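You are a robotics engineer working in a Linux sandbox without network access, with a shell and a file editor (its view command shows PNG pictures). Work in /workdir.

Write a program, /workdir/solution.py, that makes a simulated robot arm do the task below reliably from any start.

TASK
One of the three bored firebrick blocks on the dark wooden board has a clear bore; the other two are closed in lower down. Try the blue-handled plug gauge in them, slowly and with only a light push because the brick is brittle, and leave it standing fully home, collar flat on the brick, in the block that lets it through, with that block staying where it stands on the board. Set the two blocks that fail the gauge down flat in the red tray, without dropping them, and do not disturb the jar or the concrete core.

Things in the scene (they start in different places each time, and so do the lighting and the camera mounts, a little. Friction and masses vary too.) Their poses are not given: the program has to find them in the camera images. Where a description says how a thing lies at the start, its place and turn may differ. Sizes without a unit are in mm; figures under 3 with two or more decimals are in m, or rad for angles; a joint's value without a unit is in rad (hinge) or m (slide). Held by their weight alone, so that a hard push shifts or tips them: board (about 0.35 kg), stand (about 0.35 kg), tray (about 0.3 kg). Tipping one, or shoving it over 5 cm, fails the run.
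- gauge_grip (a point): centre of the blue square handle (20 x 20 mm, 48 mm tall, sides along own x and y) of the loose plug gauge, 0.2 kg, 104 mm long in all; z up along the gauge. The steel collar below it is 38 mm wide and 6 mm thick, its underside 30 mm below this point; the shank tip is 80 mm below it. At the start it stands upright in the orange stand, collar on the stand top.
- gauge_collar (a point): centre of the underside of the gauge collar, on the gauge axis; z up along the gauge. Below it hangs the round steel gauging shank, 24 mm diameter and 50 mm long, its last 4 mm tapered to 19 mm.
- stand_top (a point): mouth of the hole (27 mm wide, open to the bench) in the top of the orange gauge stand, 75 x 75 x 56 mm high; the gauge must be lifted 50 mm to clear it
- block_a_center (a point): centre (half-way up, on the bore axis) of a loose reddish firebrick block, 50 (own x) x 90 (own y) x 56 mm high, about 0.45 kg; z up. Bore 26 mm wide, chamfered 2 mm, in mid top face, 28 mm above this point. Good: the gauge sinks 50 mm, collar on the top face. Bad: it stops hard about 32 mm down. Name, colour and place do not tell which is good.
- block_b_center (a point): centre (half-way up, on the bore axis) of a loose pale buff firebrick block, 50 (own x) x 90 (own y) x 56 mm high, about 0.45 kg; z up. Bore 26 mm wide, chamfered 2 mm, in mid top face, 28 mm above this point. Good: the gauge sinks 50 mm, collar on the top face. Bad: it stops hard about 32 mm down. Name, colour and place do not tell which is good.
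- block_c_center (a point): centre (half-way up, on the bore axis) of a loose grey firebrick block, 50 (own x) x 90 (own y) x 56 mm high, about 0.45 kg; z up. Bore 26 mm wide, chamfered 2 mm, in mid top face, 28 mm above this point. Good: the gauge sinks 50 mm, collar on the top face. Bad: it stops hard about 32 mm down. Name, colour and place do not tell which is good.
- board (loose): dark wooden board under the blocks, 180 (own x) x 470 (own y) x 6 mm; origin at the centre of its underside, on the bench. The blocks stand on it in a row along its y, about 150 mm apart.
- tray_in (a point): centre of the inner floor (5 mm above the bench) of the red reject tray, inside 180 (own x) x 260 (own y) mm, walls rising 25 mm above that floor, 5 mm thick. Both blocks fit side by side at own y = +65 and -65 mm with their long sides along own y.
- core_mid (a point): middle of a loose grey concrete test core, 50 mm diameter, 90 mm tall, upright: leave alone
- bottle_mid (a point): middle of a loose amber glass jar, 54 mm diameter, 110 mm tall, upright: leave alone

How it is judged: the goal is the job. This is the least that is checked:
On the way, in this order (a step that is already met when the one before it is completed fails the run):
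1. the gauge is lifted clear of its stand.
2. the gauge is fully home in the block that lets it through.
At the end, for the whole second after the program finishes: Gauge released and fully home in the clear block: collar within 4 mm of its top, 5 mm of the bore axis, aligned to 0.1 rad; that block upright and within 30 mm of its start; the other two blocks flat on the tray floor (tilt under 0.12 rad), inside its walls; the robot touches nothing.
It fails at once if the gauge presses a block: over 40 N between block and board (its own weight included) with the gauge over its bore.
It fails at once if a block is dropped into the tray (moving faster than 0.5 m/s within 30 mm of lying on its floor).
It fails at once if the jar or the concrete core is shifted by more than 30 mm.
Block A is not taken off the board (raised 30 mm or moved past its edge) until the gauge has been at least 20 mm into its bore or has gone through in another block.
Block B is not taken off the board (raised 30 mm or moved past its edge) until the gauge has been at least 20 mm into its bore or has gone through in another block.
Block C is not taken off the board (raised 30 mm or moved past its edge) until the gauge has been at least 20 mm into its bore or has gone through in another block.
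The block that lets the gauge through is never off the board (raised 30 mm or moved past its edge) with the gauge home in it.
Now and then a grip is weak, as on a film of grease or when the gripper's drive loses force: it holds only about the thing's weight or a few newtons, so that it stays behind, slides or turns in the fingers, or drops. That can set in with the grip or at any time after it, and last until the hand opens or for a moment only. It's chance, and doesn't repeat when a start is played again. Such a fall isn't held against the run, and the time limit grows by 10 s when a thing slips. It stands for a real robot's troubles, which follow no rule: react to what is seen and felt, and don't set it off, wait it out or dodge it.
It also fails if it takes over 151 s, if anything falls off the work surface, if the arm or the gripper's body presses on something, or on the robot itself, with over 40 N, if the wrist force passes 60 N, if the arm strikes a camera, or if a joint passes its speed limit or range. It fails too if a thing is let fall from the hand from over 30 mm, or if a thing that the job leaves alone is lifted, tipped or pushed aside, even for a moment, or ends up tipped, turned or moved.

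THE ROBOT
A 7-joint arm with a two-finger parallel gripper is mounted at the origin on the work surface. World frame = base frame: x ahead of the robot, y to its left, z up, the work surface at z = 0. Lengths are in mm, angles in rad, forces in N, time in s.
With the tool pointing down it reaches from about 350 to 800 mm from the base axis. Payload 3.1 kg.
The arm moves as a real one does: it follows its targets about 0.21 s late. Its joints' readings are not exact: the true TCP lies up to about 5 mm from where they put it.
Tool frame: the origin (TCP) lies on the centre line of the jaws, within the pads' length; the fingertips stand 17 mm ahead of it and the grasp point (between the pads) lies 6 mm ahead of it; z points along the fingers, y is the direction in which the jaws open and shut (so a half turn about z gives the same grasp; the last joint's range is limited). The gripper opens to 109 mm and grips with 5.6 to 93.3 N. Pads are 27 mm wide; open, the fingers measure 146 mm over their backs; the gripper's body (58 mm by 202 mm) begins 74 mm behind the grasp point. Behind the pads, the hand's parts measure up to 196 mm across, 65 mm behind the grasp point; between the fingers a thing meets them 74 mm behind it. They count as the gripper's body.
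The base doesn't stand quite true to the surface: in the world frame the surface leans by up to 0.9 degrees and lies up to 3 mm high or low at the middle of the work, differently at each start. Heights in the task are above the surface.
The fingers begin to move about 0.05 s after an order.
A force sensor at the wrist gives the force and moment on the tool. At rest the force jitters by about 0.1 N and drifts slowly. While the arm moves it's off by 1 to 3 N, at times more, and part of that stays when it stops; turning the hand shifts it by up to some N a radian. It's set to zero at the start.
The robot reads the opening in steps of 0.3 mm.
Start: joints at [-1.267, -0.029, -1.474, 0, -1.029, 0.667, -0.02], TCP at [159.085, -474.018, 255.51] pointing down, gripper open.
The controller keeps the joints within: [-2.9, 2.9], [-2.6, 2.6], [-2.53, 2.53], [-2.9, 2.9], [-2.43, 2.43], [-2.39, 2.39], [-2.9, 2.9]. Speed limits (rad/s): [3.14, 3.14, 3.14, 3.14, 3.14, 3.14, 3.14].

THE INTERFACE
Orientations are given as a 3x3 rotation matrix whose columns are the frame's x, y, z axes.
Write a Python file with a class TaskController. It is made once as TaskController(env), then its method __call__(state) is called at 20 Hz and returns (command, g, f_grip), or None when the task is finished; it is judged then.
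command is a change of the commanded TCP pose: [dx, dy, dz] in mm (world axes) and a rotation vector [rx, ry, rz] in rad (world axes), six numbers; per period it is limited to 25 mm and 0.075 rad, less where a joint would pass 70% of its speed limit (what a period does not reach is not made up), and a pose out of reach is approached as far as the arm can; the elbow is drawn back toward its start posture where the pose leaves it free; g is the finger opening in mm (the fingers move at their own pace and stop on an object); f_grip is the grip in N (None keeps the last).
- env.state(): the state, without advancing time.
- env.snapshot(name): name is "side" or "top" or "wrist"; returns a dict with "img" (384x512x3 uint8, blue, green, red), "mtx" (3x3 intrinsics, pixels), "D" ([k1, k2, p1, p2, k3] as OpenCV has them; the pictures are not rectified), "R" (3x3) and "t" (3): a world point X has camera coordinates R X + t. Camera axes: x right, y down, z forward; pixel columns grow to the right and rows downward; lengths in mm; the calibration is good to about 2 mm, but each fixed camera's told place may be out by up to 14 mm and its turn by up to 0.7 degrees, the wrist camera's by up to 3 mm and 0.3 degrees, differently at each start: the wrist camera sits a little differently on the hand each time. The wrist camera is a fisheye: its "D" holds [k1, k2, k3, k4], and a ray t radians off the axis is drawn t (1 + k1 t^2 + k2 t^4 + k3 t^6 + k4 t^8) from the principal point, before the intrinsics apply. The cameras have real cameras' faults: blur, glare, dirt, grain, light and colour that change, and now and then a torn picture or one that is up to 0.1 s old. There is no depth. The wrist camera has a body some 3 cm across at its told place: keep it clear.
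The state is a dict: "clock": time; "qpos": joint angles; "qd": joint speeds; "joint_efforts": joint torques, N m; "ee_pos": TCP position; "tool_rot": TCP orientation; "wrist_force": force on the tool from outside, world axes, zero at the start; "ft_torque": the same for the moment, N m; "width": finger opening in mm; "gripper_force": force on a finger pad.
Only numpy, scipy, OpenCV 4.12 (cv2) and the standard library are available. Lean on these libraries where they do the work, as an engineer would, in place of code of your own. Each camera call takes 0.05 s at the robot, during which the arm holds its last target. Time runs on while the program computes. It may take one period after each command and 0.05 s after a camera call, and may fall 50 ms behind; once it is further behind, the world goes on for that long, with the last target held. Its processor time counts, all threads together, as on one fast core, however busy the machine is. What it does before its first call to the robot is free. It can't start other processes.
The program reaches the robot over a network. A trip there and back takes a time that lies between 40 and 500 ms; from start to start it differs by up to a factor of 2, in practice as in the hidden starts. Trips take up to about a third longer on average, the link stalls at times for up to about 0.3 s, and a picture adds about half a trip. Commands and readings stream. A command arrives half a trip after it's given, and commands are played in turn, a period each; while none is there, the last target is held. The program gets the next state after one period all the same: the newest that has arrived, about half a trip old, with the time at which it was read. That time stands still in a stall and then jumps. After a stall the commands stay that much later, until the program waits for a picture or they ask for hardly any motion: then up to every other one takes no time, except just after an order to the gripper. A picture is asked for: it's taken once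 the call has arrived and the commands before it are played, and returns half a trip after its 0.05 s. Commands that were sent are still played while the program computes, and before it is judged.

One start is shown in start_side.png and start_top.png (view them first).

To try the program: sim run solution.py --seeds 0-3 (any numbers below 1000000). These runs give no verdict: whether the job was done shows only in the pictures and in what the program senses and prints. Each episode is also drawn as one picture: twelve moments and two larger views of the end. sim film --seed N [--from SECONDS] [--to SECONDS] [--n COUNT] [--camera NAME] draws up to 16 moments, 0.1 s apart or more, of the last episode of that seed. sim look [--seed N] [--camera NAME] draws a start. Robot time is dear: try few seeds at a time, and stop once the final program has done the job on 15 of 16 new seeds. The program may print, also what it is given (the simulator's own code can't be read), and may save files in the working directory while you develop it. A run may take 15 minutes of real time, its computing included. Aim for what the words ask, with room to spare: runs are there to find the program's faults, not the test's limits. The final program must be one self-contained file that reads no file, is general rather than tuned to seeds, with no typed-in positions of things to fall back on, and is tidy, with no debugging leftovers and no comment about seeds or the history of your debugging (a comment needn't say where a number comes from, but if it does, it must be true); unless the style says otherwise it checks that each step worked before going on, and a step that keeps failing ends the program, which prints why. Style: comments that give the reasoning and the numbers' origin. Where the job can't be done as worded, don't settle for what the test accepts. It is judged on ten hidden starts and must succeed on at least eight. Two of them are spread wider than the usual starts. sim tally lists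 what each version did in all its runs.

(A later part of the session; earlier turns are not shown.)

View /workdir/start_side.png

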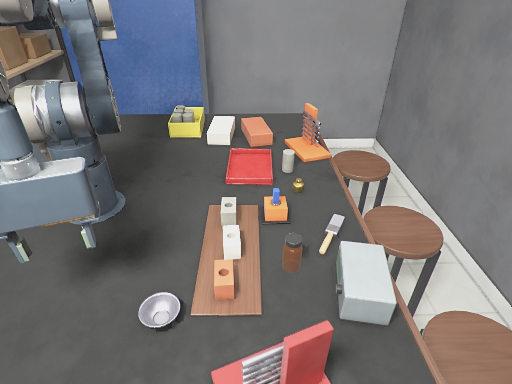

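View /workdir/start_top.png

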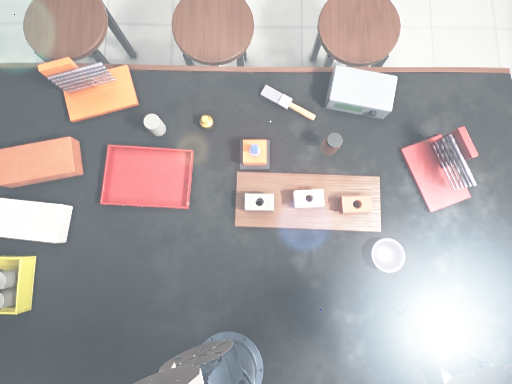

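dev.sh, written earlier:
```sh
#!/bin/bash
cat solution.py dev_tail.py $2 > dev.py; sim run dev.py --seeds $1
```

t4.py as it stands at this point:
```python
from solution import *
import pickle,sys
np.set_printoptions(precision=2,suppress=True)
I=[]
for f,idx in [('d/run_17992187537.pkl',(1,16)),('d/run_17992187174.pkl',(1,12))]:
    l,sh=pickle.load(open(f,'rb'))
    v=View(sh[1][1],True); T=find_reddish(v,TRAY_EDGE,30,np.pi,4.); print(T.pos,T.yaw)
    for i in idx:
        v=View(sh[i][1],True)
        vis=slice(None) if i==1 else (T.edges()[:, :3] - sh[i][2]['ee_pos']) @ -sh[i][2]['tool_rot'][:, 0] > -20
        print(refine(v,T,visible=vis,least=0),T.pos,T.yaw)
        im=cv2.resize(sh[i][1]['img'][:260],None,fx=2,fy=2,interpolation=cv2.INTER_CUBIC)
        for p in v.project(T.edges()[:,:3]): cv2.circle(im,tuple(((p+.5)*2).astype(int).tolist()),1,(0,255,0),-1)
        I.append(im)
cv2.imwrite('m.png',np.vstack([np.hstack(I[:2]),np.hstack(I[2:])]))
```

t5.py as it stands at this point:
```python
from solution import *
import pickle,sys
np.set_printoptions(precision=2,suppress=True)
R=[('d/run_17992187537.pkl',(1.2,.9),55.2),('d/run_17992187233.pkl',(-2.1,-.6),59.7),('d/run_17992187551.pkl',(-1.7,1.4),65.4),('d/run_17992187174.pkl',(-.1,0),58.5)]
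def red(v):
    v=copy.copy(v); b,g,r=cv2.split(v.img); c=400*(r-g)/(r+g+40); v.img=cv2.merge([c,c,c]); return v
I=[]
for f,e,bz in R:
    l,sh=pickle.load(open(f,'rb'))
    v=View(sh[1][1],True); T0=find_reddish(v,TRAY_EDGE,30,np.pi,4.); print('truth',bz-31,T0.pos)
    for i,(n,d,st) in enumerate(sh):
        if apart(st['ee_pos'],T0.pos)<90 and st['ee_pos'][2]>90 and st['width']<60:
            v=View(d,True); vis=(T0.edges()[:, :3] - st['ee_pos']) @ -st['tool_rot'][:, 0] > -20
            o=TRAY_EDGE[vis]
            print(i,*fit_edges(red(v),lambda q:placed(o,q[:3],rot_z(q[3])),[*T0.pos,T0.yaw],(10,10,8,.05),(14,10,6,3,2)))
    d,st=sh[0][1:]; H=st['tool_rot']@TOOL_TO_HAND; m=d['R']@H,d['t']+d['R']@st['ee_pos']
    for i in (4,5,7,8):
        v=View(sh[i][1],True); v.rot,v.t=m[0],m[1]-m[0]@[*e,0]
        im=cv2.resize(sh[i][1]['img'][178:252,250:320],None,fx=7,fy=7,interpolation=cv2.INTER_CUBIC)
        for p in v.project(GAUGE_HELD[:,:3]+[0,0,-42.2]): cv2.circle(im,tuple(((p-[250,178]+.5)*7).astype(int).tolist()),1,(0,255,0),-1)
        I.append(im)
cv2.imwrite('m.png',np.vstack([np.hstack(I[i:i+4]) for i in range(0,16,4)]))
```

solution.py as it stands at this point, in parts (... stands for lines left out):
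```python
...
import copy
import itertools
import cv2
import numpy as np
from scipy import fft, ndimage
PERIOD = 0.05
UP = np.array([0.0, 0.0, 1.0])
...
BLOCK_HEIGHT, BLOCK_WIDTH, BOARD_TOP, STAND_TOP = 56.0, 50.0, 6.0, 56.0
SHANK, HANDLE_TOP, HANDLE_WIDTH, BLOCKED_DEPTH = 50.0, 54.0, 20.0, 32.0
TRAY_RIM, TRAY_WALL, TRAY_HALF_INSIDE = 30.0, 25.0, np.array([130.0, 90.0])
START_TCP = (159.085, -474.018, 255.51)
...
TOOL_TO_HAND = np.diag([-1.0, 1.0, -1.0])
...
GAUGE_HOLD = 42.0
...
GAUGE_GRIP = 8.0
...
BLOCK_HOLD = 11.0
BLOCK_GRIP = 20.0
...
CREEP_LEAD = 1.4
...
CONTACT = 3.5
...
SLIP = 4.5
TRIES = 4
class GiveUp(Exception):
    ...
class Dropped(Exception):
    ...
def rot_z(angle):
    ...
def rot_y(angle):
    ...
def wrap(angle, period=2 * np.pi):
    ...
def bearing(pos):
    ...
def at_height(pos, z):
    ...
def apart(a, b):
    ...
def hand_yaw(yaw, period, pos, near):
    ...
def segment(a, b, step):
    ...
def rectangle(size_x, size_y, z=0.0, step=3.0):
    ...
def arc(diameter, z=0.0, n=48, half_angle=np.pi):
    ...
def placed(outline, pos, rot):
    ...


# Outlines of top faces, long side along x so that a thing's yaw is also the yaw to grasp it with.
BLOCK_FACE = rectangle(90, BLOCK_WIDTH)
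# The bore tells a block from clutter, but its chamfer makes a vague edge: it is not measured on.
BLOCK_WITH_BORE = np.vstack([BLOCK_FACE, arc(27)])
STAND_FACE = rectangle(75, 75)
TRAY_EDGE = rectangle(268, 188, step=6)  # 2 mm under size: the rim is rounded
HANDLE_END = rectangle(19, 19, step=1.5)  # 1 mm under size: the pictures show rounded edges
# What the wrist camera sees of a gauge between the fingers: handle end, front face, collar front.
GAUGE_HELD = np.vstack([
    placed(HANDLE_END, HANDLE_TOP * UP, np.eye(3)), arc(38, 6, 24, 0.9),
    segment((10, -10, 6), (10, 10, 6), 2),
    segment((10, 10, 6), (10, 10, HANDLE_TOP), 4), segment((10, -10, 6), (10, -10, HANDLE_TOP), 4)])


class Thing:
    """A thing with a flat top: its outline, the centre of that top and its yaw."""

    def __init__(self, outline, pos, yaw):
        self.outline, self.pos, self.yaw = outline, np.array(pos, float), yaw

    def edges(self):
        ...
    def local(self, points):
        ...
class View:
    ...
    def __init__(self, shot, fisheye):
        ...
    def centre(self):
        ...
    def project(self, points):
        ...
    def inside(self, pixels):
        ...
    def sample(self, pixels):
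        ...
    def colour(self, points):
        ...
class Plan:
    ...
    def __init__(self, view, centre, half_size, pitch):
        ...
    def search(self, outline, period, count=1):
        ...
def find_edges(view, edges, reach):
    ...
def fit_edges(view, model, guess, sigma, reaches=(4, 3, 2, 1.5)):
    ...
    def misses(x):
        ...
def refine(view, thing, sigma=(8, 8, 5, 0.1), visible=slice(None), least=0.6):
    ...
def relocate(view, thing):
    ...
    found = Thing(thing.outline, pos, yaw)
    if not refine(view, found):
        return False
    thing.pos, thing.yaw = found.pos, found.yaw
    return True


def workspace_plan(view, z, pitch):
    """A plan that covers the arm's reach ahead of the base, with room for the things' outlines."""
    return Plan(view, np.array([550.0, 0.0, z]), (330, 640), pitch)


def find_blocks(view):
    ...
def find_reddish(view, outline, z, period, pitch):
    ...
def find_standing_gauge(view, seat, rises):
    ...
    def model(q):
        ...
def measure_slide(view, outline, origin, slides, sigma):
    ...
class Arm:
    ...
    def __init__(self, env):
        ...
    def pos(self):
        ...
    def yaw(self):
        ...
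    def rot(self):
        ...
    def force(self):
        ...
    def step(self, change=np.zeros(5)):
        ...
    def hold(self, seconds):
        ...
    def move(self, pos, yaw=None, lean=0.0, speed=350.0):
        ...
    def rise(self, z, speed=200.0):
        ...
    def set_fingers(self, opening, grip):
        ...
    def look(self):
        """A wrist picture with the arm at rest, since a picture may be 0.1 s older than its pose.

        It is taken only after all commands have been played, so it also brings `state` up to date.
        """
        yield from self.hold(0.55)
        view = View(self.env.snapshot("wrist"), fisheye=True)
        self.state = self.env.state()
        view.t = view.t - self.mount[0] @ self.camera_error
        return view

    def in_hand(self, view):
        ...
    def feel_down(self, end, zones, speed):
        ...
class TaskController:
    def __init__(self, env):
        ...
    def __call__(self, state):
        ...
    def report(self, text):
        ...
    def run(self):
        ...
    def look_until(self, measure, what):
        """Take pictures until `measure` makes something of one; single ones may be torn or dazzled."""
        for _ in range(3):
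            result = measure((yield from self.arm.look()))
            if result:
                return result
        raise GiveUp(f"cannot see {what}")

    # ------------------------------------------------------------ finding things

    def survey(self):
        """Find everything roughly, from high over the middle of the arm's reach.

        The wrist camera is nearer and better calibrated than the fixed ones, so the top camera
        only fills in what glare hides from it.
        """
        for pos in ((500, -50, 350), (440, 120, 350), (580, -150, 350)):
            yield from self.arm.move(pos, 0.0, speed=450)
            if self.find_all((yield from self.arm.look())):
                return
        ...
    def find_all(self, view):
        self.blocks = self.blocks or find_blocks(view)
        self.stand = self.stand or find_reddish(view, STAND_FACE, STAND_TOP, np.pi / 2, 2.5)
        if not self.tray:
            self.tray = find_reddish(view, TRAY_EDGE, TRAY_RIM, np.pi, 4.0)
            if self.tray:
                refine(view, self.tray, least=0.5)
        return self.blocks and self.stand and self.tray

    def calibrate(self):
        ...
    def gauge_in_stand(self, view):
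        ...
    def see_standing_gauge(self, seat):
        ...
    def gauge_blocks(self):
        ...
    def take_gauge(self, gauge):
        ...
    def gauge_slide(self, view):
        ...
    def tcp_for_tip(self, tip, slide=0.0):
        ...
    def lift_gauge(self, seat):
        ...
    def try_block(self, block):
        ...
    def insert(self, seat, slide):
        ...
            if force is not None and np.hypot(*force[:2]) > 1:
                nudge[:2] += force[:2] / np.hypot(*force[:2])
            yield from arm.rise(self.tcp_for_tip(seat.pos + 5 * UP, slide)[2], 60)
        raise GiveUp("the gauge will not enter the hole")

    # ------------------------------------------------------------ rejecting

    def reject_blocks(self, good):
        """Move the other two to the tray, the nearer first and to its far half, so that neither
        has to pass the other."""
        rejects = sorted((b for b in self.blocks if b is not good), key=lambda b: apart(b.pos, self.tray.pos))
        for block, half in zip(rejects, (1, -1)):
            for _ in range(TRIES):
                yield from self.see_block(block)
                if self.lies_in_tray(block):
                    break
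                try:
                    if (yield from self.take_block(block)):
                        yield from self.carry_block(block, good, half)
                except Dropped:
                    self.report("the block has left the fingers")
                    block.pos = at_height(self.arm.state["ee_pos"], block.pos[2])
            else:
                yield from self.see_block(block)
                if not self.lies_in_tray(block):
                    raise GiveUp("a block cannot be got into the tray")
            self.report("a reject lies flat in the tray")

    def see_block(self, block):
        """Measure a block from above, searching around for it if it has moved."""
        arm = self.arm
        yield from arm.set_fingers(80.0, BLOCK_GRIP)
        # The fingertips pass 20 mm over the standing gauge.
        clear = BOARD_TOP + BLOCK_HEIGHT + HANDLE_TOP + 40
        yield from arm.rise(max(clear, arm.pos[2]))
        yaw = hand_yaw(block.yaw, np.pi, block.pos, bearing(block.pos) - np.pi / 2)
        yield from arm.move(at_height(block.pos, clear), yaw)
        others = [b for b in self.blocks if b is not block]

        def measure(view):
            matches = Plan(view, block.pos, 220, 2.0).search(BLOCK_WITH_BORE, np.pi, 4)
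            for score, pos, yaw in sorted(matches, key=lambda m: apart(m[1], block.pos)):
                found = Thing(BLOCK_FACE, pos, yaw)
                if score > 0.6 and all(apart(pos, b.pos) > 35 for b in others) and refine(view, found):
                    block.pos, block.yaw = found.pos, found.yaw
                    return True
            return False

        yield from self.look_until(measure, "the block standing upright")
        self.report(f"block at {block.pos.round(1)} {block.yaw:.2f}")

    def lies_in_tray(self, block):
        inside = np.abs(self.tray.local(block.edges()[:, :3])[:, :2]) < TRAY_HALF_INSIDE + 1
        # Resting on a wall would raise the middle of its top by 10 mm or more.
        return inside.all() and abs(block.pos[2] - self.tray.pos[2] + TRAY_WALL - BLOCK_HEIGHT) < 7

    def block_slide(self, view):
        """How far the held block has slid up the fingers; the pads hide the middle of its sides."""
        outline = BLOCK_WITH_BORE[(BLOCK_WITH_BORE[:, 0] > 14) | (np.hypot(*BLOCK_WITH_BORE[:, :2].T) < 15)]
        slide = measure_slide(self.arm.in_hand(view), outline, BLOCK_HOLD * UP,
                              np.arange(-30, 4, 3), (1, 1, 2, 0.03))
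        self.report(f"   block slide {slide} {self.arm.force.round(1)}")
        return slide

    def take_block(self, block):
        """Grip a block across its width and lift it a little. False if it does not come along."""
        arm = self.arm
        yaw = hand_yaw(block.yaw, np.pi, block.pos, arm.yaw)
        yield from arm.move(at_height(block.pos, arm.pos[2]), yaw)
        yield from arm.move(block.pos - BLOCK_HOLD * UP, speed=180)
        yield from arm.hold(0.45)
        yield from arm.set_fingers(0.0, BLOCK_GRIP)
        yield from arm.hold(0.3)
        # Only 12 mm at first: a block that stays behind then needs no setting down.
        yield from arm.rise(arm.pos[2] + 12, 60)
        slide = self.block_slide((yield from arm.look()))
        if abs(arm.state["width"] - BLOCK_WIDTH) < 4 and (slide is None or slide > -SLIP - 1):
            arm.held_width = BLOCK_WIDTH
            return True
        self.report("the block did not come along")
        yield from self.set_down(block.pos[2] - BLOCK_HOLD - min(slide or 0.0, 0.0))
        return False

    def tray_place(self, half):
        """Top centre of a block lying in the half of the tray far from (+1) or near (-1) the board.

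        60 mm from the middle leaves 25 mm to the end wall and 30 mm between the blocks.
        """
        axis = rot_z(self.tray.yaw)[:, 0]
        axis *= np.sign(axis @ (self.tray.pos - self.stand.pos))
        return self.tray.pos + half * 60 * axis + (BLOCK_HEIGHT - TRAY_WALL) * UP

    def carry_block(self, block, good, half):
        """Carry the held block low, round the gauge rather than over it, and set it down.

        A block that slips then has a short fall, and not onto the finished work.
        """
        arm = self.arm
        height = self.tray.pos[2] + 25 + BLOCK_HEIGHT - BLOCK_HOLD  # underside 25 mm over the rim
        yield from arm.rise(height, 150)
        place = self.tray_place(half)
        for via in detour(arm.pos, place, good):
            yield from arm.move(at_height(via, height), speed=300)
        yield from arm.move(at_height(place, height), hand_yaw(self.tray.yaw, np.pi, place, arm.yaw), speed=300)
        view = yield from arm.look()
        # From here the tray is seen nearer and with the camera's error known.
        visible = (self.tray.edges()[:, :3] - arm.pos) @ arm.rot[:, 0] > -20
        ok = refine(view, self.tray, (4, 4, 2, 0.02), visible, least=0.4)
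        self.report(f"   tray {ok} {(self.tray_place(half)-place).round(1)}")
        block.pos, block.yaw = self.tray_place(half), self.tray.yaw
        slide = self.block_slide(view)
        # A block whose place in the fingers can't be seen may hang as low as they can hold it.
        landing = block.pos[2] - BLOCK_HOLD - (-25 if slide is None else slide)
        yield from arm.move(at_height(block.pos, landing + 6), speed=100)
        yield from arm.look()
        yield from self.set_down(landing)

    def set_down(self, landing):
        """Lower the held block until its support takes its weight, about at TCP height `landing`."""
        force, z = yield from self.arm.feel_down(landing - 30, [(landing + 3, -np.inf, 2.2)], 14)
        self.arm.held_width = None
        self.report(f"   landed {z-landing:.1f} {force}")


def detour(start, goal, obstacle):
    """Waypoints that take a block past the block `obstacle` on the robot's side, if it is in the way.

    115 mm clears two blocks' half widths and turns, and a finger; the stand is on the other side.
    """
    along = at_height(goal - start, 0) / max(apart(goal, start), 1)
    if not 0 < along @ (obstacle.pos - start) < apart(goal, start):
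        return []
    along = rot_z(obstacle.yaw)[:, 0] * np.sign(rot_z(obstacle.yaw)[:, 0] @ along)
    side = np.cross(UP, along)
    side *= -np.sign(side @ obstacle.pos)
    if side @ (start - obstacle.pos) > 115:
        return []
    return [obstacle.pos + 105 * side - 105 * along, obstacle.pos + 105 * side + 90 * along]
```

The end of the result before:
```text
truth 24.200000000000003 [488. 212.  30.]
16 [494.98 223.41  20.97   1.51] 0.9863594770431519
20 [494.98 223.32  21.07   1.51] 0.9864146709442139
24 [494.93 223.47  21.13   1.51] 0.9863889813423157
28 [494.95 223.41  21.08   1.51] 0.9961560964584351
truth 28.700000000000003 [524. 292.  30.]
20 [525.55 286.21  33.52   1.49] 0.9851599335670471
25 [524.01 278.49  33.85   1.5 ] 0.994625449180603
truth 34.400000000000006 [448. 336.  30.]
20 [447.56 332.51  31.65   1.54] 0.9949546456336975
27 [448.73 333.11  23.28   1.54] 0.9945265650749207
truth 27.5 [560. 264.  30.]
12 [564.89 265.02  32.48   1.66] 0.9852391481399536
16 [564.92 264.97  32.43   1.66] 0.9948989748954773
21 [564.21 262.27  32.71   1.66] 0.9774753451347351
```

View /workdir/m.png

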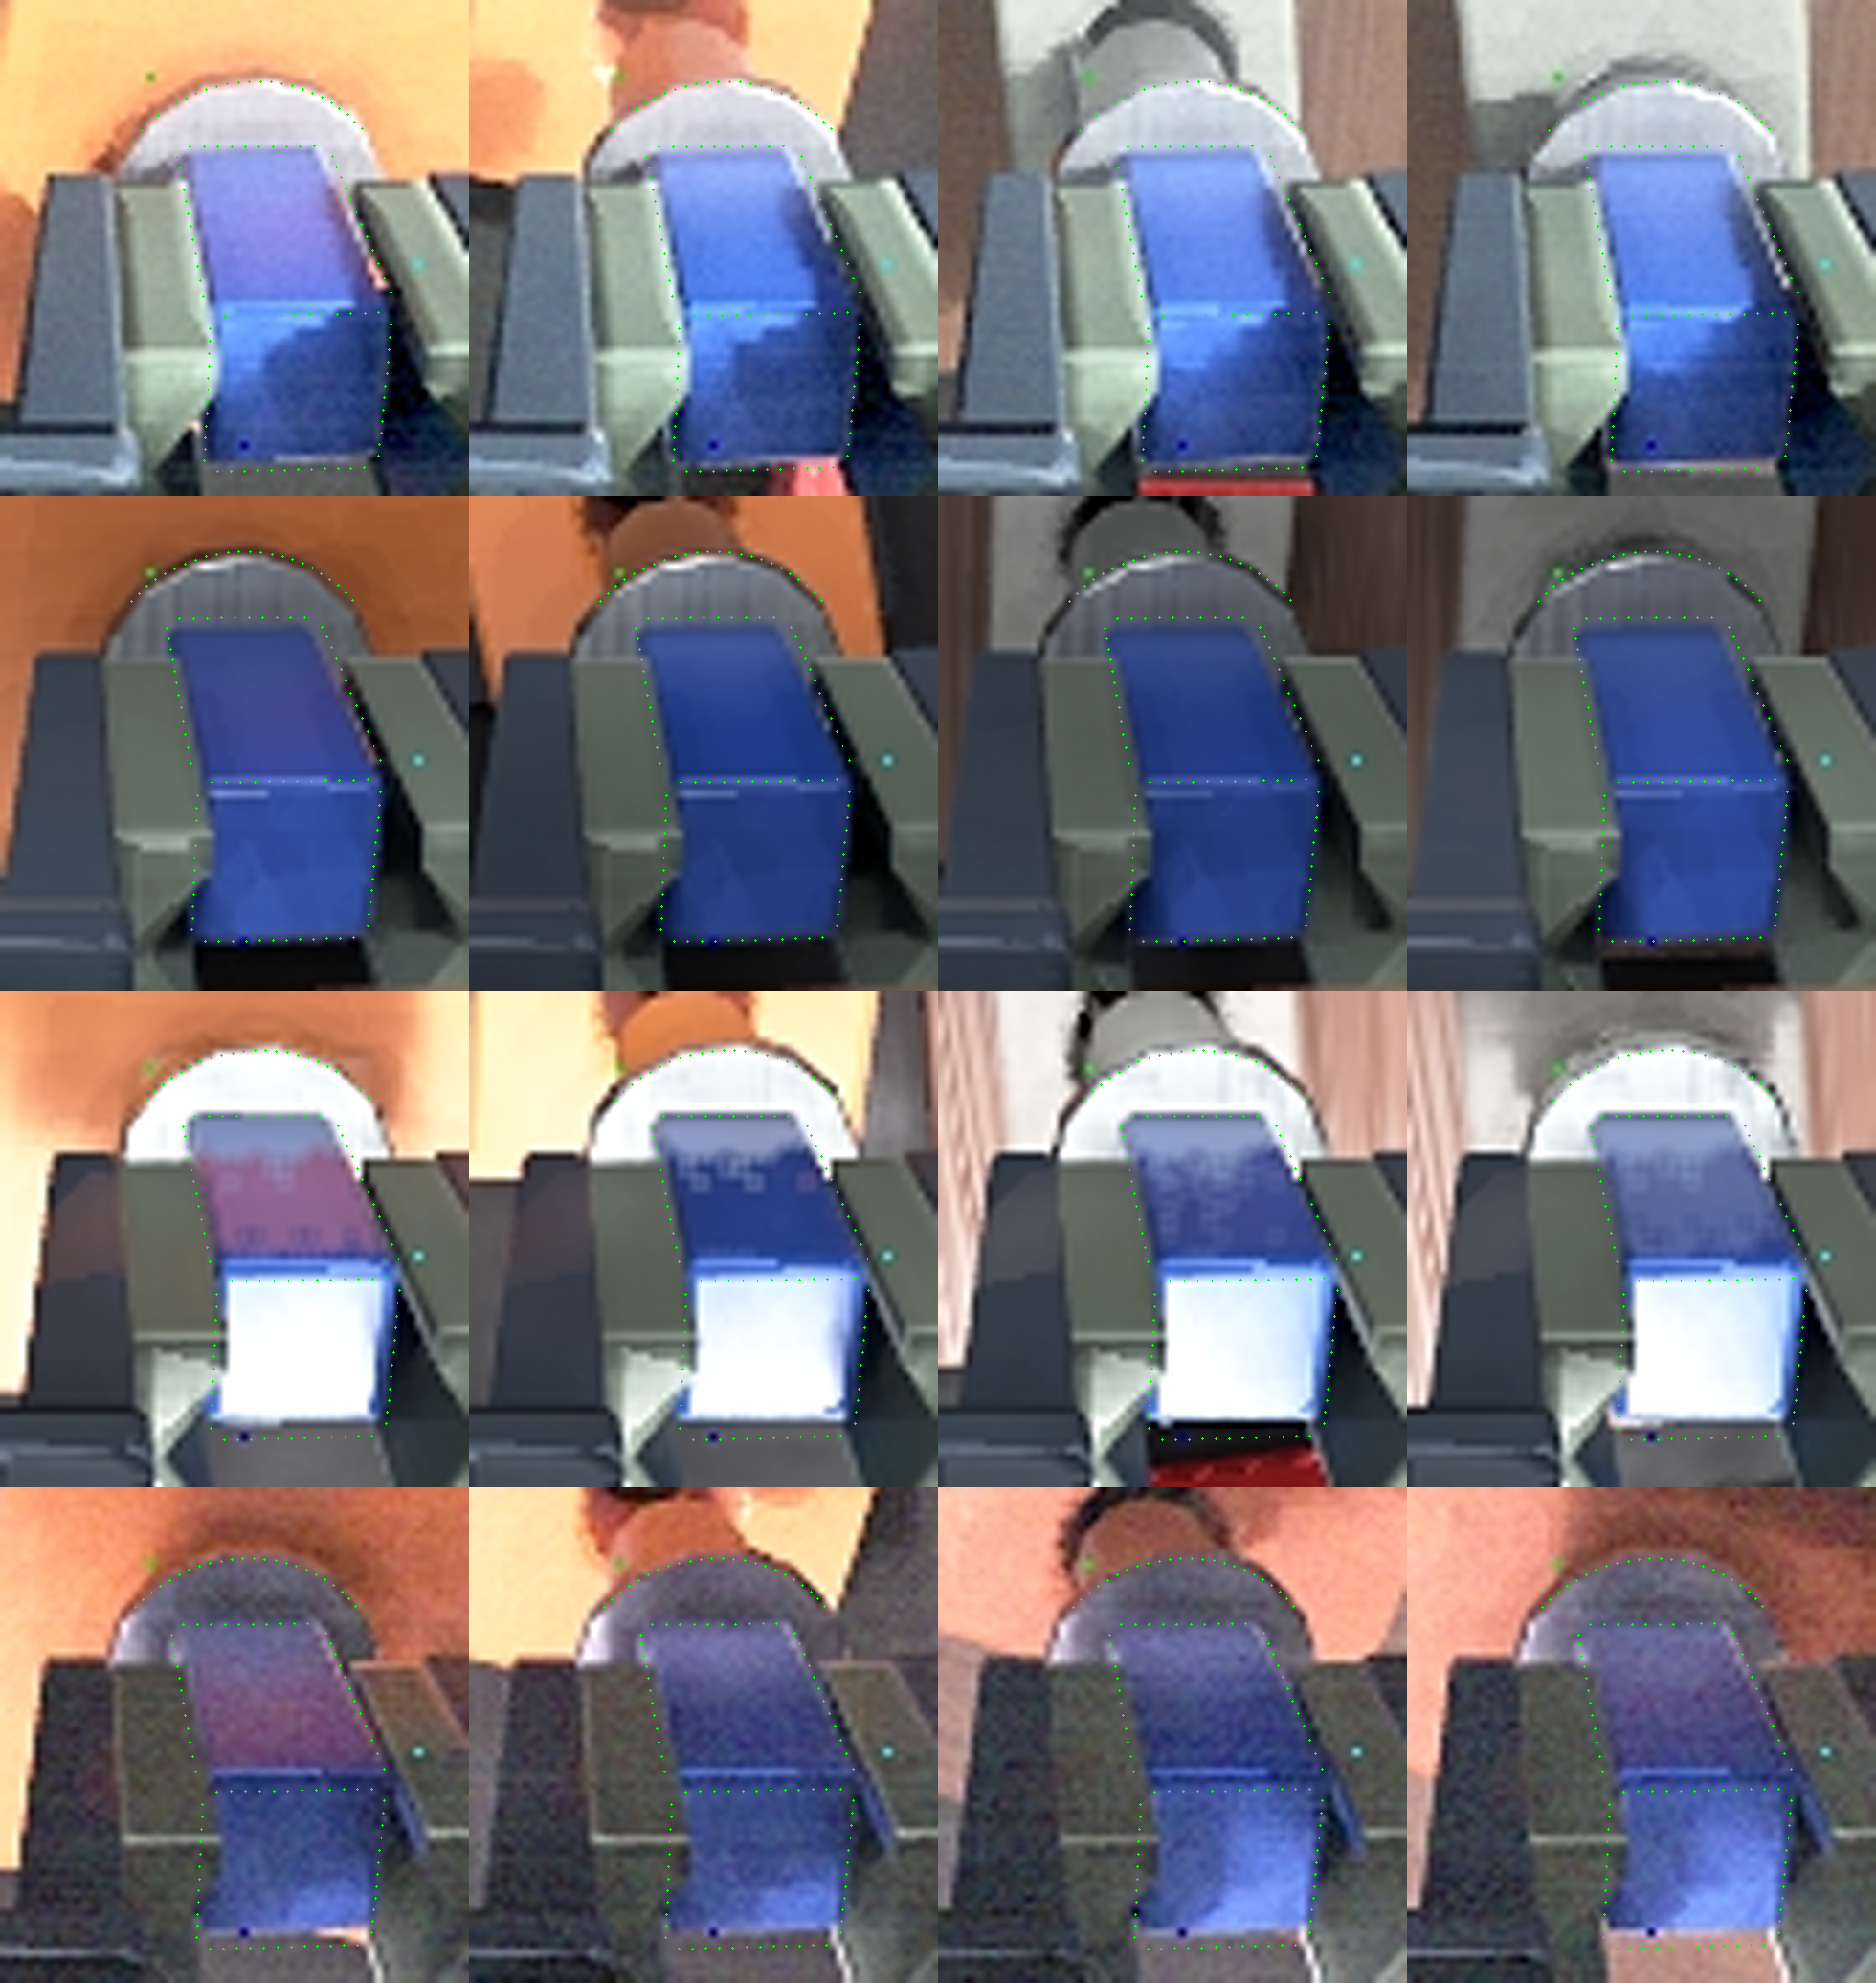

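```bash
cd /workdir; cat > t6.py <<'E'
from solution import *
import pickle,sys,time
np.set_printoptions(precision=2,suppress=True)
R=[('d/run_17992187537.pkl',(1.2,.9),55.2),('d/run_17992187233.pkl',(-2.1,-.6),59.7),('d/run_17992187551.pkl',(-1.7,1.4),65.4),('d/run_17992187174.pkl',(-.1,0),58.5)]
parts=dict(far=segment((-9,-9,53.5),(-9,9,53.5),1),near=segment((9,-9,53.5),(9,9,53.5),1),base=segment((9.3,-9,6),(9.3,9,6),1),col=arc(37.5,6,24,.8),
 l=np.vstack([segment((-9,-9.5,53.5),(9,-9.5,53.5),2),segment((9.3,-9.5,6),(9.3,-9.5,53),3)]),r=np.vstack([segment((-9,9.5,53.5),(9,9.5,53.5),2),segment((9.3,9.5,6),(9.3,9.5,53),3)]))
for f,e,bz in R:
    l,sh=pickle.load(open(f,'rb'))
    v=View(sh[1][1],True); T0=find_reddish(v,TRAY_EDGE,30,np.pi,4.); print('truth',bz-31,T0.pos)
    d,st=sh[0][1:]; H=st['tool_rot']@TOOL_TO_HAND; m=d['R']@H,d['t']+d['R']@st['ee_pos']
    for i,(n,d,st) in enumerate(sh):
        if apart(st['ee_pos'],T0.pos)<90 and st['ee_pos'][2]>90 :
            t=time.time()
            v=View(d,True); v.t=v.t-m[0]@[*e,0]; vis=(T0.edges()[:, :3] - st['ee_pos']) @ -st['tool_rot'][:, 0] > -20
            o=TRAY_EDGE[vis]
            F=[fit_edges(v,lambda q:placed(o,q[:3],rot_z(q[3])),[*(T0.pos+[0,dy,dz]),T0.yaw],(10,10,8,.05),(8,4,2,1.5)) for dz in (-7,0,7) for dy in (-8,0,8)]
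            def sc(q):
                E=placed(o,q[:3],rot_z(q[3])); out=np.cross(E[:,3:],UP)
                a,b=[v.sample(v.project(E[:,:3]+k*out)[None])[0] for k in (-2,2)]
                return np.median((a[:,2]-a[:,1])-(b[:,2]-b[:,1])), np.mean((a[:,2]-a[:,1])-(b[:,2]-b[:,1]))
            q,s=max(F,key=lambda f:sc(f[0])[1]); q2,s2=max(F,key=lambda f:f[1])
            print(i,round(st['width']),q,round(s,2),'|',q2,round(s2,2),round(time.time()-t,2))
    for i in (4,5,7,8):
        v=View(sh[i][1],True); v.rot,v.t=m[0],m[1]-m[0]@[*e,0]
        out=[]
        for k,p in parts.items():
            E=p+[0,0,-42.2,0,0,0]; fo,n,w=find_edges(v,E,2.5); out.append('%s %5.1f'%(k,np.median(((fo-v.project(E[:,:3]))*n).sum(1))))
        print('      ',*out)
E
python3 t6.py
```

```text
truth 24.200000000000003 [488. 212.  30.]
16 50 [492.9  219.48  25.21   1.51] 0.99 | [493.1  223.66  25.21   1.51] 1.0 0.04
18 80 [492.52 219.51  25.73   1.51] 0.99 | [492.75 223.88  25.72   1.51] 1.0 0.04
20 50 [492.9  219.41  25.14   1.51] 0.99 | [493.12 223.56  25.12   1.51] 1.0 0.04
22 80 [492.43 219.47  25.65   1.51] 1.0 | [492.43 219.5   25.71   1.51] 1.0 0.04
24 50 [492.86 219.39  25.25   1.51] 0.99 | [493.07 223.58  25.23   1.51] 1.0 0.04
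26 80 [492.5  219.49  25.78   1.51] 0.99 | [492.5  219.49  25.78   1.51] 0.99 0.04
28 50 [492.86 219.45  25.19   1.51] 0.99 | [493.05 223.58  25.14   1.51] 1.0 0.04
30 80 [492.47 219.46  25.73   1.51] 0.99 | [492.69 223.89  25.71   1.51] 1.0 0.04
       far  -0.8 near  -1.1 base  -0.6 col  -0.4 l  -0.0 r   0.2
       far   0.5 near  -1.0 base  -0.3 col  -0.1 l  -0.1 r   0.3
       far   0.6 near  -1.1 base  -0.3 col  -0.1 l  -0.0 r   0.3
       far  -0.4 near  -1.0 base   0.2 col  -0.1 l   0.1 r   0.5
truth 28.700000000000003 [524. 292.  30.]
20 50 [524.44 282.35  30.55   1.49] 0.99 | [524.44 282.35  30.55   1.49] 0.99 0.04
22 80 [524.41 282.5   30.93   1.5 ] 0.99 | [524.42 282.51  30.94   1.5 ] 0.99 0.04
25 50 [523.3  281.65  30.87   1.5 ] 0.99 | [523.28 281.65  30.82   1.5 ] 0.99 0.03
27 80 [523.28 281.84  31.27   1.5 ] 0.99 | [523.3  281.84  31.13   1.5 ] 0.99 0.03
       far   1.1 near   0.3 base   0.8 col   0.4 l  -0.4 r   0.5
       far   0.9 near  -1.1 base   0.1 col   0.1 l  -0.4 r   0.5
       far   1.3 near  -1.0 base   0.1 col   0.0 l  -0.2 r   0.5
       far   0.8 near   0.3 base   0.2 col   0.2 l  -0.1 r   0.5
truth 34.400000000000006 [448. 336.  30.]
20 50 [452.21 337.3   35.44   1.54] 0.99 | [452.21 337.34  35.48   1.54] 0.99 0.04
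22 80 [452.15 337.28  35.78   1.54] 0.99 | [452.15 337.24  35.7    1.54] 0.99 0.04
27 50 [448.64 335.81  30.09   1.54] 0.99 | [448.64 335.81  30.02   1.54] 0.99 0.04
29 80 [451.16 335.84  35.48   1.54] 0.99 | [451.16 335.84  35.48   1.54] 0.99 0.04
       far  -1.8 near  -0.7 base  -1.4 col  -0.3 l   0.4 r  -0.0
       far  -1.9 near  -1.4 base  -1.5 col  -0.4 l   0.4 r  -0.7
       far  -1.8 near  -1.3 base  -1.5 col  -0.3 l   0.4 r  -0.6
       far  -1.7 near  -1.3 base  -1.5 col  -0.4 l   0.4 r  -0.1
truth 27.5 [560. 264.  30.]
12 50 [564.8  264.71  29.16   1.66] 0.99 | [564.79 264.72  29.16   1.66] 0.99 0.04
14 80 [564.76 264.8   29.48   1.66] 0.99 | [564.77 264.77  29.45   1.66] 0.99 0.04
16 50 [564.83 264.68  29.15   1.66] 0.99 | [564.83 264.69  29.17   1.66] 0.99 0.04
18 80 [564.8  264.85  29.62   1.66] 0.99 | [564.78 264.84  29.6    1.66] 0.99 0.04
21 50 [563.99 263.18  29.67   1.66] 0.98 | [563.45 268.83  29.6    1.66] 0.99 0.03
23 80 [563.92 263.48  30.18   1.66] 0.99 | [563.92 263.48  30.14   1.66] 0.99 0.03
       far  -0.8 near  -2.5 base  -1.0 col  -0.6 l   1.1 r   0.6
       far  -1.0 near  -2.4 base  -0.9 col  -1.0 l   0.9 r   0.5
       far  -1.2 near  -0.8 base  -0.5 col  -0.8 l   0.7 r   0.6
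       far  -1.5 near  -0.7 base  -0.5 col  -1.7 l   1.1 r   0.8
```

```bash
cd /workdir; cat > ed.py <<'E'
s=open('solution.py').read()
def rep(a,b):
    global s
    assert s.count(a)==1,(s.count(a),a)
    s=s.replace(a,b)
def between(a,b,new):
    global s
    assert s.count(a)==1,a
    i=s.index(a); j=s.index(b,i) if b else len(s)
    s=s[:i]+new+s[j:]
def save(): open('solution.py','w').write(s)
E
python3 - <<'E'
exec(open('ed.py').read())
rep("rectangle(268, 188, step=6)  # 2 mm under size: the rim is rounded","rectangle(269, 189, step=6)  # 1 mm under size: the rim is rounded")
between("# What the wrist camera sees of a gauge","class Thing",'''# What the wrist camera sees of a gauge between the fingers: the fronts of the collar and of the
# handle's foot, the handle's sides, and the back of its end. (The front of the end has highlights.)
GAUGE_HELD = np.vstack(
    [arc(37.5, 6, 24, 0.8), segment((9.3, -9, 6), (9.3, 9, 6), 1), segment((-9, -9, 53.5), (-9, 9, 53.5), 1)]
    + [segment((9.3, y, 53.5), end, 3) for y in (-9.5, 9.5) for end in ((9.3, y, 6), (-9, y, 53.5))])
# Of a held block it sees the bore and the front of the top; the pads hide the sides beyond that.
BLOCK_HELD = np.vstack([BLOCK_FACE[BLOCK_FACE[:, 0] > 14], arc(28, n=16)])


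''')
rep('''        if not self.tray:
            self.tray = find_reddish(view, TRAY_EDGE, TRAY_RIM, np.pi, 4.0)
            if self.tray:
                refine(view, self.tray, least=0.5)
''','''        self.tray = self.tray or find_reddish(view, TRAY_EDGE, TRAY_RIM, np.pi, 4.0)
''')
rep('''def workspace_plan(''','''def refine_tray(view, tray, visible):
    """Update the tray's pose from a near picture. Its walls show several parallel edges, so the
    fit is started from several places and the one kept that best parts red from not red."""
    outline = tray.outline[visible]

    def model(q):
        return placed(outline, q[:3], rot_z(q[3]))

    def contrast(fit):
        edges = model(fit[0])
        inner, outer = (view.sample(view.project(edges[:, :3] + k * np.cross(edges[:, 3:], UP))[None])[0]
                        for k in (-2, 2))
        return np.mean((inner - outer) @ [0, -1, 1])

    fits = [fit_edges(view, model, [*(tray.pos + shift), tray.yaw], (10, 10, 8, 0.05), (8, 4, 2, 1.5))
            for shift in itertools.product((-5, 5), (-9, 0, 9), (-7, 0, 7))]
    pose, support = max(fits, key=contrast)
    if support > 0.6:
        tray.pos, tray.yaw = pose[:3], pose[3]


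def workspace_plan(''')
rep('''        yield from self.hold(0.55)
        view = View(self.env.snapshot("wrist"), fisheye=True)
        self.state = self.env.state()
        view.t = view.t - self.mount[0] @ self.camera_error
        return view
''','''        for _ in range(3):
            yield from self.hold(0.55)
            view = View(self.env.snapshot("wrist"), fisheye=True)
            view.t = view.t - self.mount[0] @ self.camera_error
            self.state = self.env.state()
            turn = self.rot @ TOOL_TO_HAND @ np.transpose(self.state["tool_rot"])
            lacking = np.r_[self.pos - self.state["ee_pos"], cv2.Rodrigues(turn)[0].ravel()]
            size = max(np.linalg.norm(lacking[:3]) / 5, np.linalg.norm(lacking[3:]) / 0.02)
            if size < 1:
                return view
            if np.linalg.norm(self.force) > 15:
                raise GiveUp("the hand is held up by something")
            # The controller drops whatever part of a command a joint limit forbids: ask again.
            periods = int(size) + 4
            for _ in range(periods):
                self.state = yield lacking / periods, self.opening, self.grip
        raise GiveUp(f"the arm cannot reach {self.pos.round()}")
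''')
between("    def reject_blocks(",None,'''    def reject_blocks(self, good):
        """Move the other two to the tray, the nearer first and to its far half, so that neither
        has to pass the other."""
        rejects = sorted((b for b in self.blocks if b is not good), key=lambda b: apart(b.pos, self.tray.pos))
        for block, half in zip(rejects, (1, -1)):
            yield from self.see_block(block)
            for _ in range(TRIES):
                try:
                    hold = yield from self.take_block(block, good)
                    if hold:
                        yield from self.carry_block(block, hold, good, half)
                except Dropped:
                    self.report("the block has left the fingers")
                    block.pos = at_height(self.arm.state["ee_pos"], block.pos[2])
                yield from self.see_block(block)
                # The first must also leave room for the second.
                if self.lies_in_tray(block) and (half < 0 or apart(block.pos, self.tray_place(good, half)) < 15):
                    self.report("a reject lies flat in the tray")
                    break
            else:
                raise GiveUp("a block cannot be got into the tray")

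    def see_block(self, block):
        """Let go if need be, and measure a block from above, searching around where it last was."""
        arm = self.arm
        yield from arm.set_fingers(80.0, BLOCK_GRIP)
        clear = BOARD_TOP + BLOCK_HEIGHT + HANDLE_TOP + 45  # fingertips 28 mm over the standing gauge
        yield from arm.rise(clear)
        yaw = hand_yaw(block.yaw, np.pi, block.pos, bearing(block.pos) - np.pi / 2)
        yield from arm.move(at_height(block.pos, clear), yaw)
        others = [b for b in self.blocks if b is not block]

        def measure(view):
            matches = Plan(view, block.pos, 220, 2.0).search(BLOCK_WITH_BORE, np.pi, 4)
            for score, pos, yaw in sorted(matches, key=lambda m: apart(m[1], block.pos)):
                found = Thing(BLOCK_FACE, pos, yaw)
                if score > 0.6 and all(apart(pos, b.pos) > 35 for b in others) and refine(view, found):
                    block.pos, block.yaw = found.pos, found.yaw
                    return True
            return False

        yield from self.look_until(measure, "the block standing upright")
        self.report(f"block at {block.pos.round(1)} {block.yaw:.2f}")

    def lies_in_tray(self, block):
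        """A top that is level, clear of the walls and at about the right height can only be that
        of a block flat on the floor."""
        inside = np.abs(self.tray.local(block.edges()[:, :3])[:, :2]) < TRAY_HALF_INSIDE - 2
        return inside.all() and abs(block.pos[2] - self.tray.pos[2] + TRAY_WALL - BLOCK_HEIGHT) < 12

    def block_slide(self, view, hold):
        """How far the held block has slid up the fingers (down is negative); None if unseen."""
        slide = measure_slide(self.arm.in_hand(view), BLOCK_HELD, hold * UP, np.arange(-30, 4, 3), (1, 1, 2, 0.03))
        self.report(f"   block slide {slide} {self.arm.force.round(1)}")
        return slide

    def take_block(self, block, good):
        """Grip a block across its width and lift it a little. Returns how far the TCP is under
        its top, or None if it does not come along."""
        arm = self.arm
        # The gripper's body begins 68 mm over the TCP and must stay over the standing gauge.
        hold = float(np.clip(block.pos[2] + 68 - (good.pos[2] + HANDLE_TOP + 4), 3, BLOCK_HOLD))
        yield from arm.move(at_height(block.pos, arm.pos[2]), hand_yaw(block.yaw, np.pi, block.pos, arm.yaw))
        yield from arm.move(block.pos - hold * UP, speed=180)
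        yield from arm.hold(0.45)
        yield from arm.set_fingers(0.0, BLOCK_GRIP)
        yield from arm.hold(0.3)
        # Only 10 mm at first: a block that stays behind is then still between the fingers.
        yield from arm.rise(arm.pos[2] + 10, 60)
        slide = self.block_slide((yield from arm.look()), hold) or 0.0
        if abs(arm.state["width"] - BLOCK_WIDTH) < 4 and slide > -SLIP:
            arm.held_width = BLOCK_WIDTH
            return hold
        self.report("the block did not come along")
        landing = block.pos[2] - hold - slide
        yield from self.set_down(landing, landing - 2)
        return None

    def tray_place(self, good, half):
        """Top centre of a block lying in the half of the tray far from (+1) or near (-1) the board.

        60 mm from the middle leaves 25 mm to the end wall and 30 mm between the blocks.
        """
        axis = rot_z(self.tray.yaw)[:, 0]
        axis *= np.sign(axis @ (self.tray.pos - good.pos))
        return self.tray.pos + half * 60 * axis + (BLOCK_HEIGHT - TRAY_WALL) * UP

    def carry_block(self, block, hold, good, half):
        """Carry the held block low, round the gauge rather than over it, and set it down.

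        A block that slips then has a short fall, and not onto the finished work.
        """
        arm = self.arm
        # Its underside passes 28 mm over the rim: as far as it can slide and still be held.
        height = self.tray.pos[2] + 28 + BLOCK_HEIGHT - hold
        yield from arm.rise(height, 150)
        place = self.tray_place(good, half)
        for via in detour(arm.pos, place, good):
            yield from arm.move(at_height(via, height), speed=300)
        yield from arm.move(at_height(place, height), hand_yaw(self.tray.yaw, np.pi, place, arm.yaw), speed=300)
        view = yield from arm.look()
        refine_tray(view, self.tray, (self.tray.edges()[:, :3] - arm.pos) @ arm.rot[:, 0] > -20)
        self.report(f"   tray {(self.tray_place(good, half)-place).round(1)}")
        block.pos, block.yaw = self.tray_place(good, half), self.tray.yaw
        slide = self.block_slide(view, hold)
        # A block whose place in the fingers can't be seen may hang as low as they can hold it.
        unslid = block.pos[2] - hold
        landing = unslid - (-25 if slide is None else min(slide, 0))
        yield from arm.move(at_height(block.pos, landing + 7), hand_yaw(block.yaw, np.pi, place, arm.yaw), speed=100)
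        yield from arm.look()
        yield from self.set_down(landing, unslid - 12)

    def set_down(self, landing, lowest):
        """Lower the held block until its support takes its weight, about at TCP height `landing`."""
        # A block on a flat floor may be pushed harder than the gauge: 2 mm of lead is 14 N.
        force, z = yield from self.arm.feel_down(lowest, [(np.inf, -np.inf, 2.0)], 14)
        self.report(f"   landed {z-landing:.1f} {force}")


def detour(start, goal, obstacle):
    """Waypoints that take a block past the block `obstacle`, if that is in the way.

    They pass on the robot's side, as the stand is on the other. 105 mm clears two turned blocks'
    half widths (38 mm each) and leaves room for a finger.
    """
    line = np.linspace(start, goal, 50)
    if min(apart(point, obstacle.pos) for point in line) > 110:
        return []
    along = rot_z(obstacle.yaw)[:, 0]
    along *= np.sign(along @ (goal - obstacle.pos))
    side = np.cross(UP, along)
    side *= -np.sign(side @ obstacle.pos)
    return [obstacle.pos + 105 * side + k * along for k in (-105, 90) if k > along @ (start - obstacle.pos) - 40]
''')
save()
E
./dev.sh 15-20 | grep -v "   slide"
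```

```text
seed 15: ran (14.09 s, 0.27 s of it while the program computed)
  peaks (forces smoothed over 0.04 s; joint_speed as a share of its limit): {'wrist_N': 2.24, 'joint_speed': 0.54}
  printed:
      12.4 s  giving up: the arm cannot reach [788. 475. 150.]
    d/run_17992190370.pkl
seed 16: ran (95.11 s, 0.54 s of it while the program computed)
  peaks (forces smoothed over 0.04 s; joint_speed as a share of its limit): {'wrist_N': 12.8, 'joint_speed': 0.4}
  printed:
       9.9 s  camera error [ 0.4 -0.7]
      12.9 s  gauge gripped [ -0.4  -0.3 -42.3] 0.83 [0.1 0.3 4.9]
      29.0 s  the gauge went 31.3 mm in [-1.  1.  5.] fix [ 0.8 -3.7 -0. ] gave [ -0.    0.2 -30.5]
      29.0 s  this block stops the gauge
      48.4 s  the gauge went 48.5 mm in [-0.4  0.7  3.5] fix [-0.1 -0.1  0. ] gave [  0.   -0.  -47.7]
      50.7 s  the gauge stands home
      53.5 s  block at [441.7 -24.1  65.8] 1.80
      57.5 s     block slide -1.0541467250494367 [-0.3  0.2 -5.3]
      61.3 s     tray [ 5.8 -6.6  2. ]
      61.3 s     block slide -1.4524569770704892 [-0.3  0.3 -5.4]
      67.6 s     landed -1.2 [-0.84838447  0.17602808  6.72710205]
      70.3 s  block at [385.6 329.2  61.7] 1.68
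      70.3 s  a reject lies flat in the tray
      75.1 s  block at [ 460.1 -339.5   68.1] 1.74
      79.0 s     block slide -0.6650867687520563 [-0.5  0.  -5.1]
      84.5 s     tray [-0.8 -0.9  0.7]
      84.5 s     block slide -2.1465275330768208 [-0.5  0.1 -5.4]
      90.8 s     landed -1.8 [-0.40580144  0.14405312  4.12380967]
      93.4 s  block at [398.  210.4  60.6] 1.68
      93.4 s  a reject lies flat in the tray
      93.4 s  done: the gauge is home and both rejects are in the tray
    d/run_17992191533.pkl
seed 17: ran (95.24 s, 0.65 s of it while the program computed)
  peaks (forces smoothed over 0.04 s; joint_speed as a share of its limit): {'wrist_N': 14.18, 'joint_speed': 0.42}
  printed:
       9.3 s  camera error [-3.1 -0.6]
      12.1 s  gauge gripped [  0.9   0.2 -42.3] 0.58 [ 1.6 -0.4  4.9]
      25.6 s  the gauge went 31.1 mm in [-0.5 -0.1  4.7] fix [-0.1 -0.1 -0. ] gave [  0.    0.  -30.3]
      25.6 s  this block stops the gauge
      38.4 s  the gauge went 31.1 mm in [-0.5  0.3  5.3] fix [-0.1 -0.2 -0. ] gave [  0.    0.  -30.3]
      38.4 s  this block stops the gauge
      54.9 s  the gauge went 49.3 mm in [-0.8  0.8  4. ] fix [-0.2 -0.4 -0. ] gave [  0.    0.  -48.5]
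      57.1 s  the gauge stands home
      60.1 s  block at [ 485.3 -106.7   64.3] 1.33
      63.7 s     block slide 0.16977047694724945 [ 0.3  0.4 -4.2]
      67.6 s     tray [-1.5  0.9  5.6]
      67.6 s     block slide -1.5977343473638594 [ 0.2  0.2 -4.3]
      72.0 s     landed 0.4 [-1.22503221 -0.11477406  7.72177176]
      74.3 s  block at [421.2 328.7  68.8] 1.53
      74.3 s  a reject lies flat in the tray
      78.7 s  block at [ 515.5 -280.    62.3] 1.61
      82.3 s     block slide -0.3008603340053497 [ 0.2  0.5 -4.1]
      86.5 s     tray [-0.8 -1.  -0.8]
      86.5 s     block slide -1.715474709572593 [ 0.3  0.2 -4.2]
      91.3 s     landed -0.6 [-0.80018168 -0.04108823  5.7619803 ]
      93.5 s  block at [415.2 208.   66.3] 1.53
      93.5 s  a reject lies flat in the tray
      93.5 s  done: the gauge is home and both rejects are in the tray
    d/run_17992191524.pkl
seed 18: ran (93.57 s, 0.73 s of it while the program computed)
  peaks (forces smoothed over 0.04 s; joint_speed as a share of its limit): {'wrist_N': 11.84, 'joint_speed': 0.45}
  printed:
       9.4 s  camera error [ 1.3 -0.9]
      12.3 s  gauge gripped [ -0.9  -0.5 -42.2] 0.72 [-0.1 -0.2  3.9]
      26.4 s  the gauge went 30.3 mm in [ 0.5 -0.4  5.1] fix [-0.7 -0.1 -0. ] gave [  0.    0.  -29.5]
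      26.4 s  this block stops the gauge
      43.8 s  the gauge went 47.6 mm in [-1.  -0.5  9.5] fix [-0.4 -0.1 -0. ] gave [  0.1  -0.  -46.8]
      46.0 s  the gauge stands home
      48.7 s  block at [473.2   4.5  64.7] 1.28
      52.5 s     block slide -9.887909520121696 [ 0.1  0.1 -1.3]
      52.5 s  the block did not come along
      53.5 s     landed -1.5 None
      56.0 s  block at [471.4   5.1  64.7] 1.28
      59.8 s     block slide -1.4127732700126252 [ 0.5 -0.  -4.1]
      63.1 s     tray [1.6 0.9 3.4]
      63.1 s     block slide -1.5623421149980832 [ 0.2  0.2 -4.2]
      68.2 s     landed 0.0 [-1.07813088 -0.08263396  5.9863826 ]
      70.8 s  block at [545.5 305.   64.9] 1.49
      70.8 s  a reject lies flat in the tray
      75.3 s  block at [ 461.4 -302.4   62.7] 1.55
      79.0 s     block slide 0.46223068376782805 [ 0.4  0.1 -4.7]
      84.4 s     tray [-0.7 -0.8 -0. ]
      84.4 s     block slide 0.3204584243590425 [ 0.2 -0.3 -4.7]
      89.5 s     landed -0.1 [-0.67981634  0.29595032  4.53392501]
      92.0 s  block at [534.6 184.6  63.3] 1.48
      92.0 s  a reject lies flat in the tray
      92.0 s  done: the gauge is home and both rejects are in the tray
    d/run_17992191495.pkl
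seed 19: ran (72.68 s, 0.49 s of it while the program computed)
  peaks (forces smoothed over 0.04 s; joint_speed as a share of its limit): {'wrist_N': 9.89, 'joint_speed': 0.41}
  printed:
       9.4 s  camera error [-0.7 -2. ]
      12.3 s  gauge gripped [ -0.7  -0.6 -42.3] 0.88 [ 0.5 -0.1  4.5]
      29.4 s  the gauge went 49.5 mm in [-1.2  1.2  5.2] fix [-0.2 -4.2 -0. ] gave [  0.    0.2 -48.7]
      31.6 s  the gauge stands home
      34.1 s  block at [476.9 -88.5  59.7] 1.48
      37.8 s     block slide -1.8170908753217176 [ 0.1  0.3 -4.3]
      43.0 s     tray [ 2.2 -4.2  2.5]
      43.0 s     block slide -1.478564667184333 [ 0.3  0.5 -4.5]
      48.0 s     landed -0.7 [-1.84959676 -0.12710757  6.56771817]
      50.4 s  block at [608.3 399.7  63.2] 1.66
      50.4 s  a reject lies flat in the tray
      54.9 s  block at [ 467.5 -243.4   60.8] 1.53
      58.6 s     block slide -2.9581238836572474 [ 0.2  0.3 -4.9]
      63.8 s     tray [-0.6 -0.8 -0.4]
      63.8 s     block slide -5.698213951965856 [ 0.  0. -5.]
      68.8 s     landed -0.8 [-1.76472168 -0.44495363  6.54309109]
      71.1 s  block at [619.5 280.1  63. ] 1.66
      71.1 s  a reject lies flat in the tray
      71.1 s  done: the gauge is home and both rejects are in the tray
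    d/run_17992191429.pkl
seed 20: ran (82.76 s, 0.59 s of it while the program computed)
  peaks (forces smoothed over 0.04 s; joint_speed as a share of its limit): {'wrist_N': 11.38, 'joint_speed': 0.41}
  printed:
       9.1 s  camera error [-0.8 -0.4]
      11.9 s  gauge gripped [  0.3  -0.6 -42.2] 0.84 [0.8 0.1 3.5]
      25.7 s  the gauge went 32.2 mm in [-0.8  0.1  4.7] fix [-0.4  0.3  0. ] gave [  0.    0.  -31.4]
      25.7 s  this block stops the gauge
      41.8 s  the gauge went 49.7 mm in [-0.3  0.1  4.2] fix [-0.4  0.2  0. ] gave [  0.    0.  -48.9]
      43.9 s  the gauge stands home
      46.3 s  block at [419.  -10.2  60.9] 1.74
      49.9 s     block slide -0.10938030313625369 [ 0.5  0.2 -4.6]
      53.5 s     tray [ 5.9 -7.8 -2.9]
      53.5 s     block slide -1.4967033288509128 [ 0.5  0.2 -5.1]
      58.5 s     landed -1.6 [-1.32650422 -0.33581761  5.22929366]
      60.9 s  block at [508.2 351.9  58.1] 1.51
      60.9 s  a reject lies flat in the tray
      65.4 s  block at [ 428.2 -309.7   64.3] 1.83
      68.9 s     block slide -0.2040373041062029 [-0.   0.  -4.4]
      74.0 s     tray [-1.2 -0.3  0.8]
      74.0 s     block slide -1.657613884718959 [ 0.6  0.2 -4.2]
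      78.8 s     landed -1.3 [-1.33138622 -0.65577287  8.41141029]
      81.2 s  block at [499.4 232.3  58.3] 1.51
      81.2 s  a reject lies flat in the tray
      81.2 s  done: the gauge is home and both rejects are in the tray
    d/run_17992192575.pkl
seed 15 drawn, picture: /workdir/pics/film_14_15.png
seed 16 drawn, picture: /workdir/pics/film_14_16.png
seed 17 drawn, picture: /workdir/pics/film_14_17.png
seed 18 drawn, picture: /workdir/pics/film_14_18.png
seed 19 drawn, picture: /workdir/pics/film_14_19.png
seed 20 drawn, picture: /workdir/pics/film_14_20.png
6 run
```

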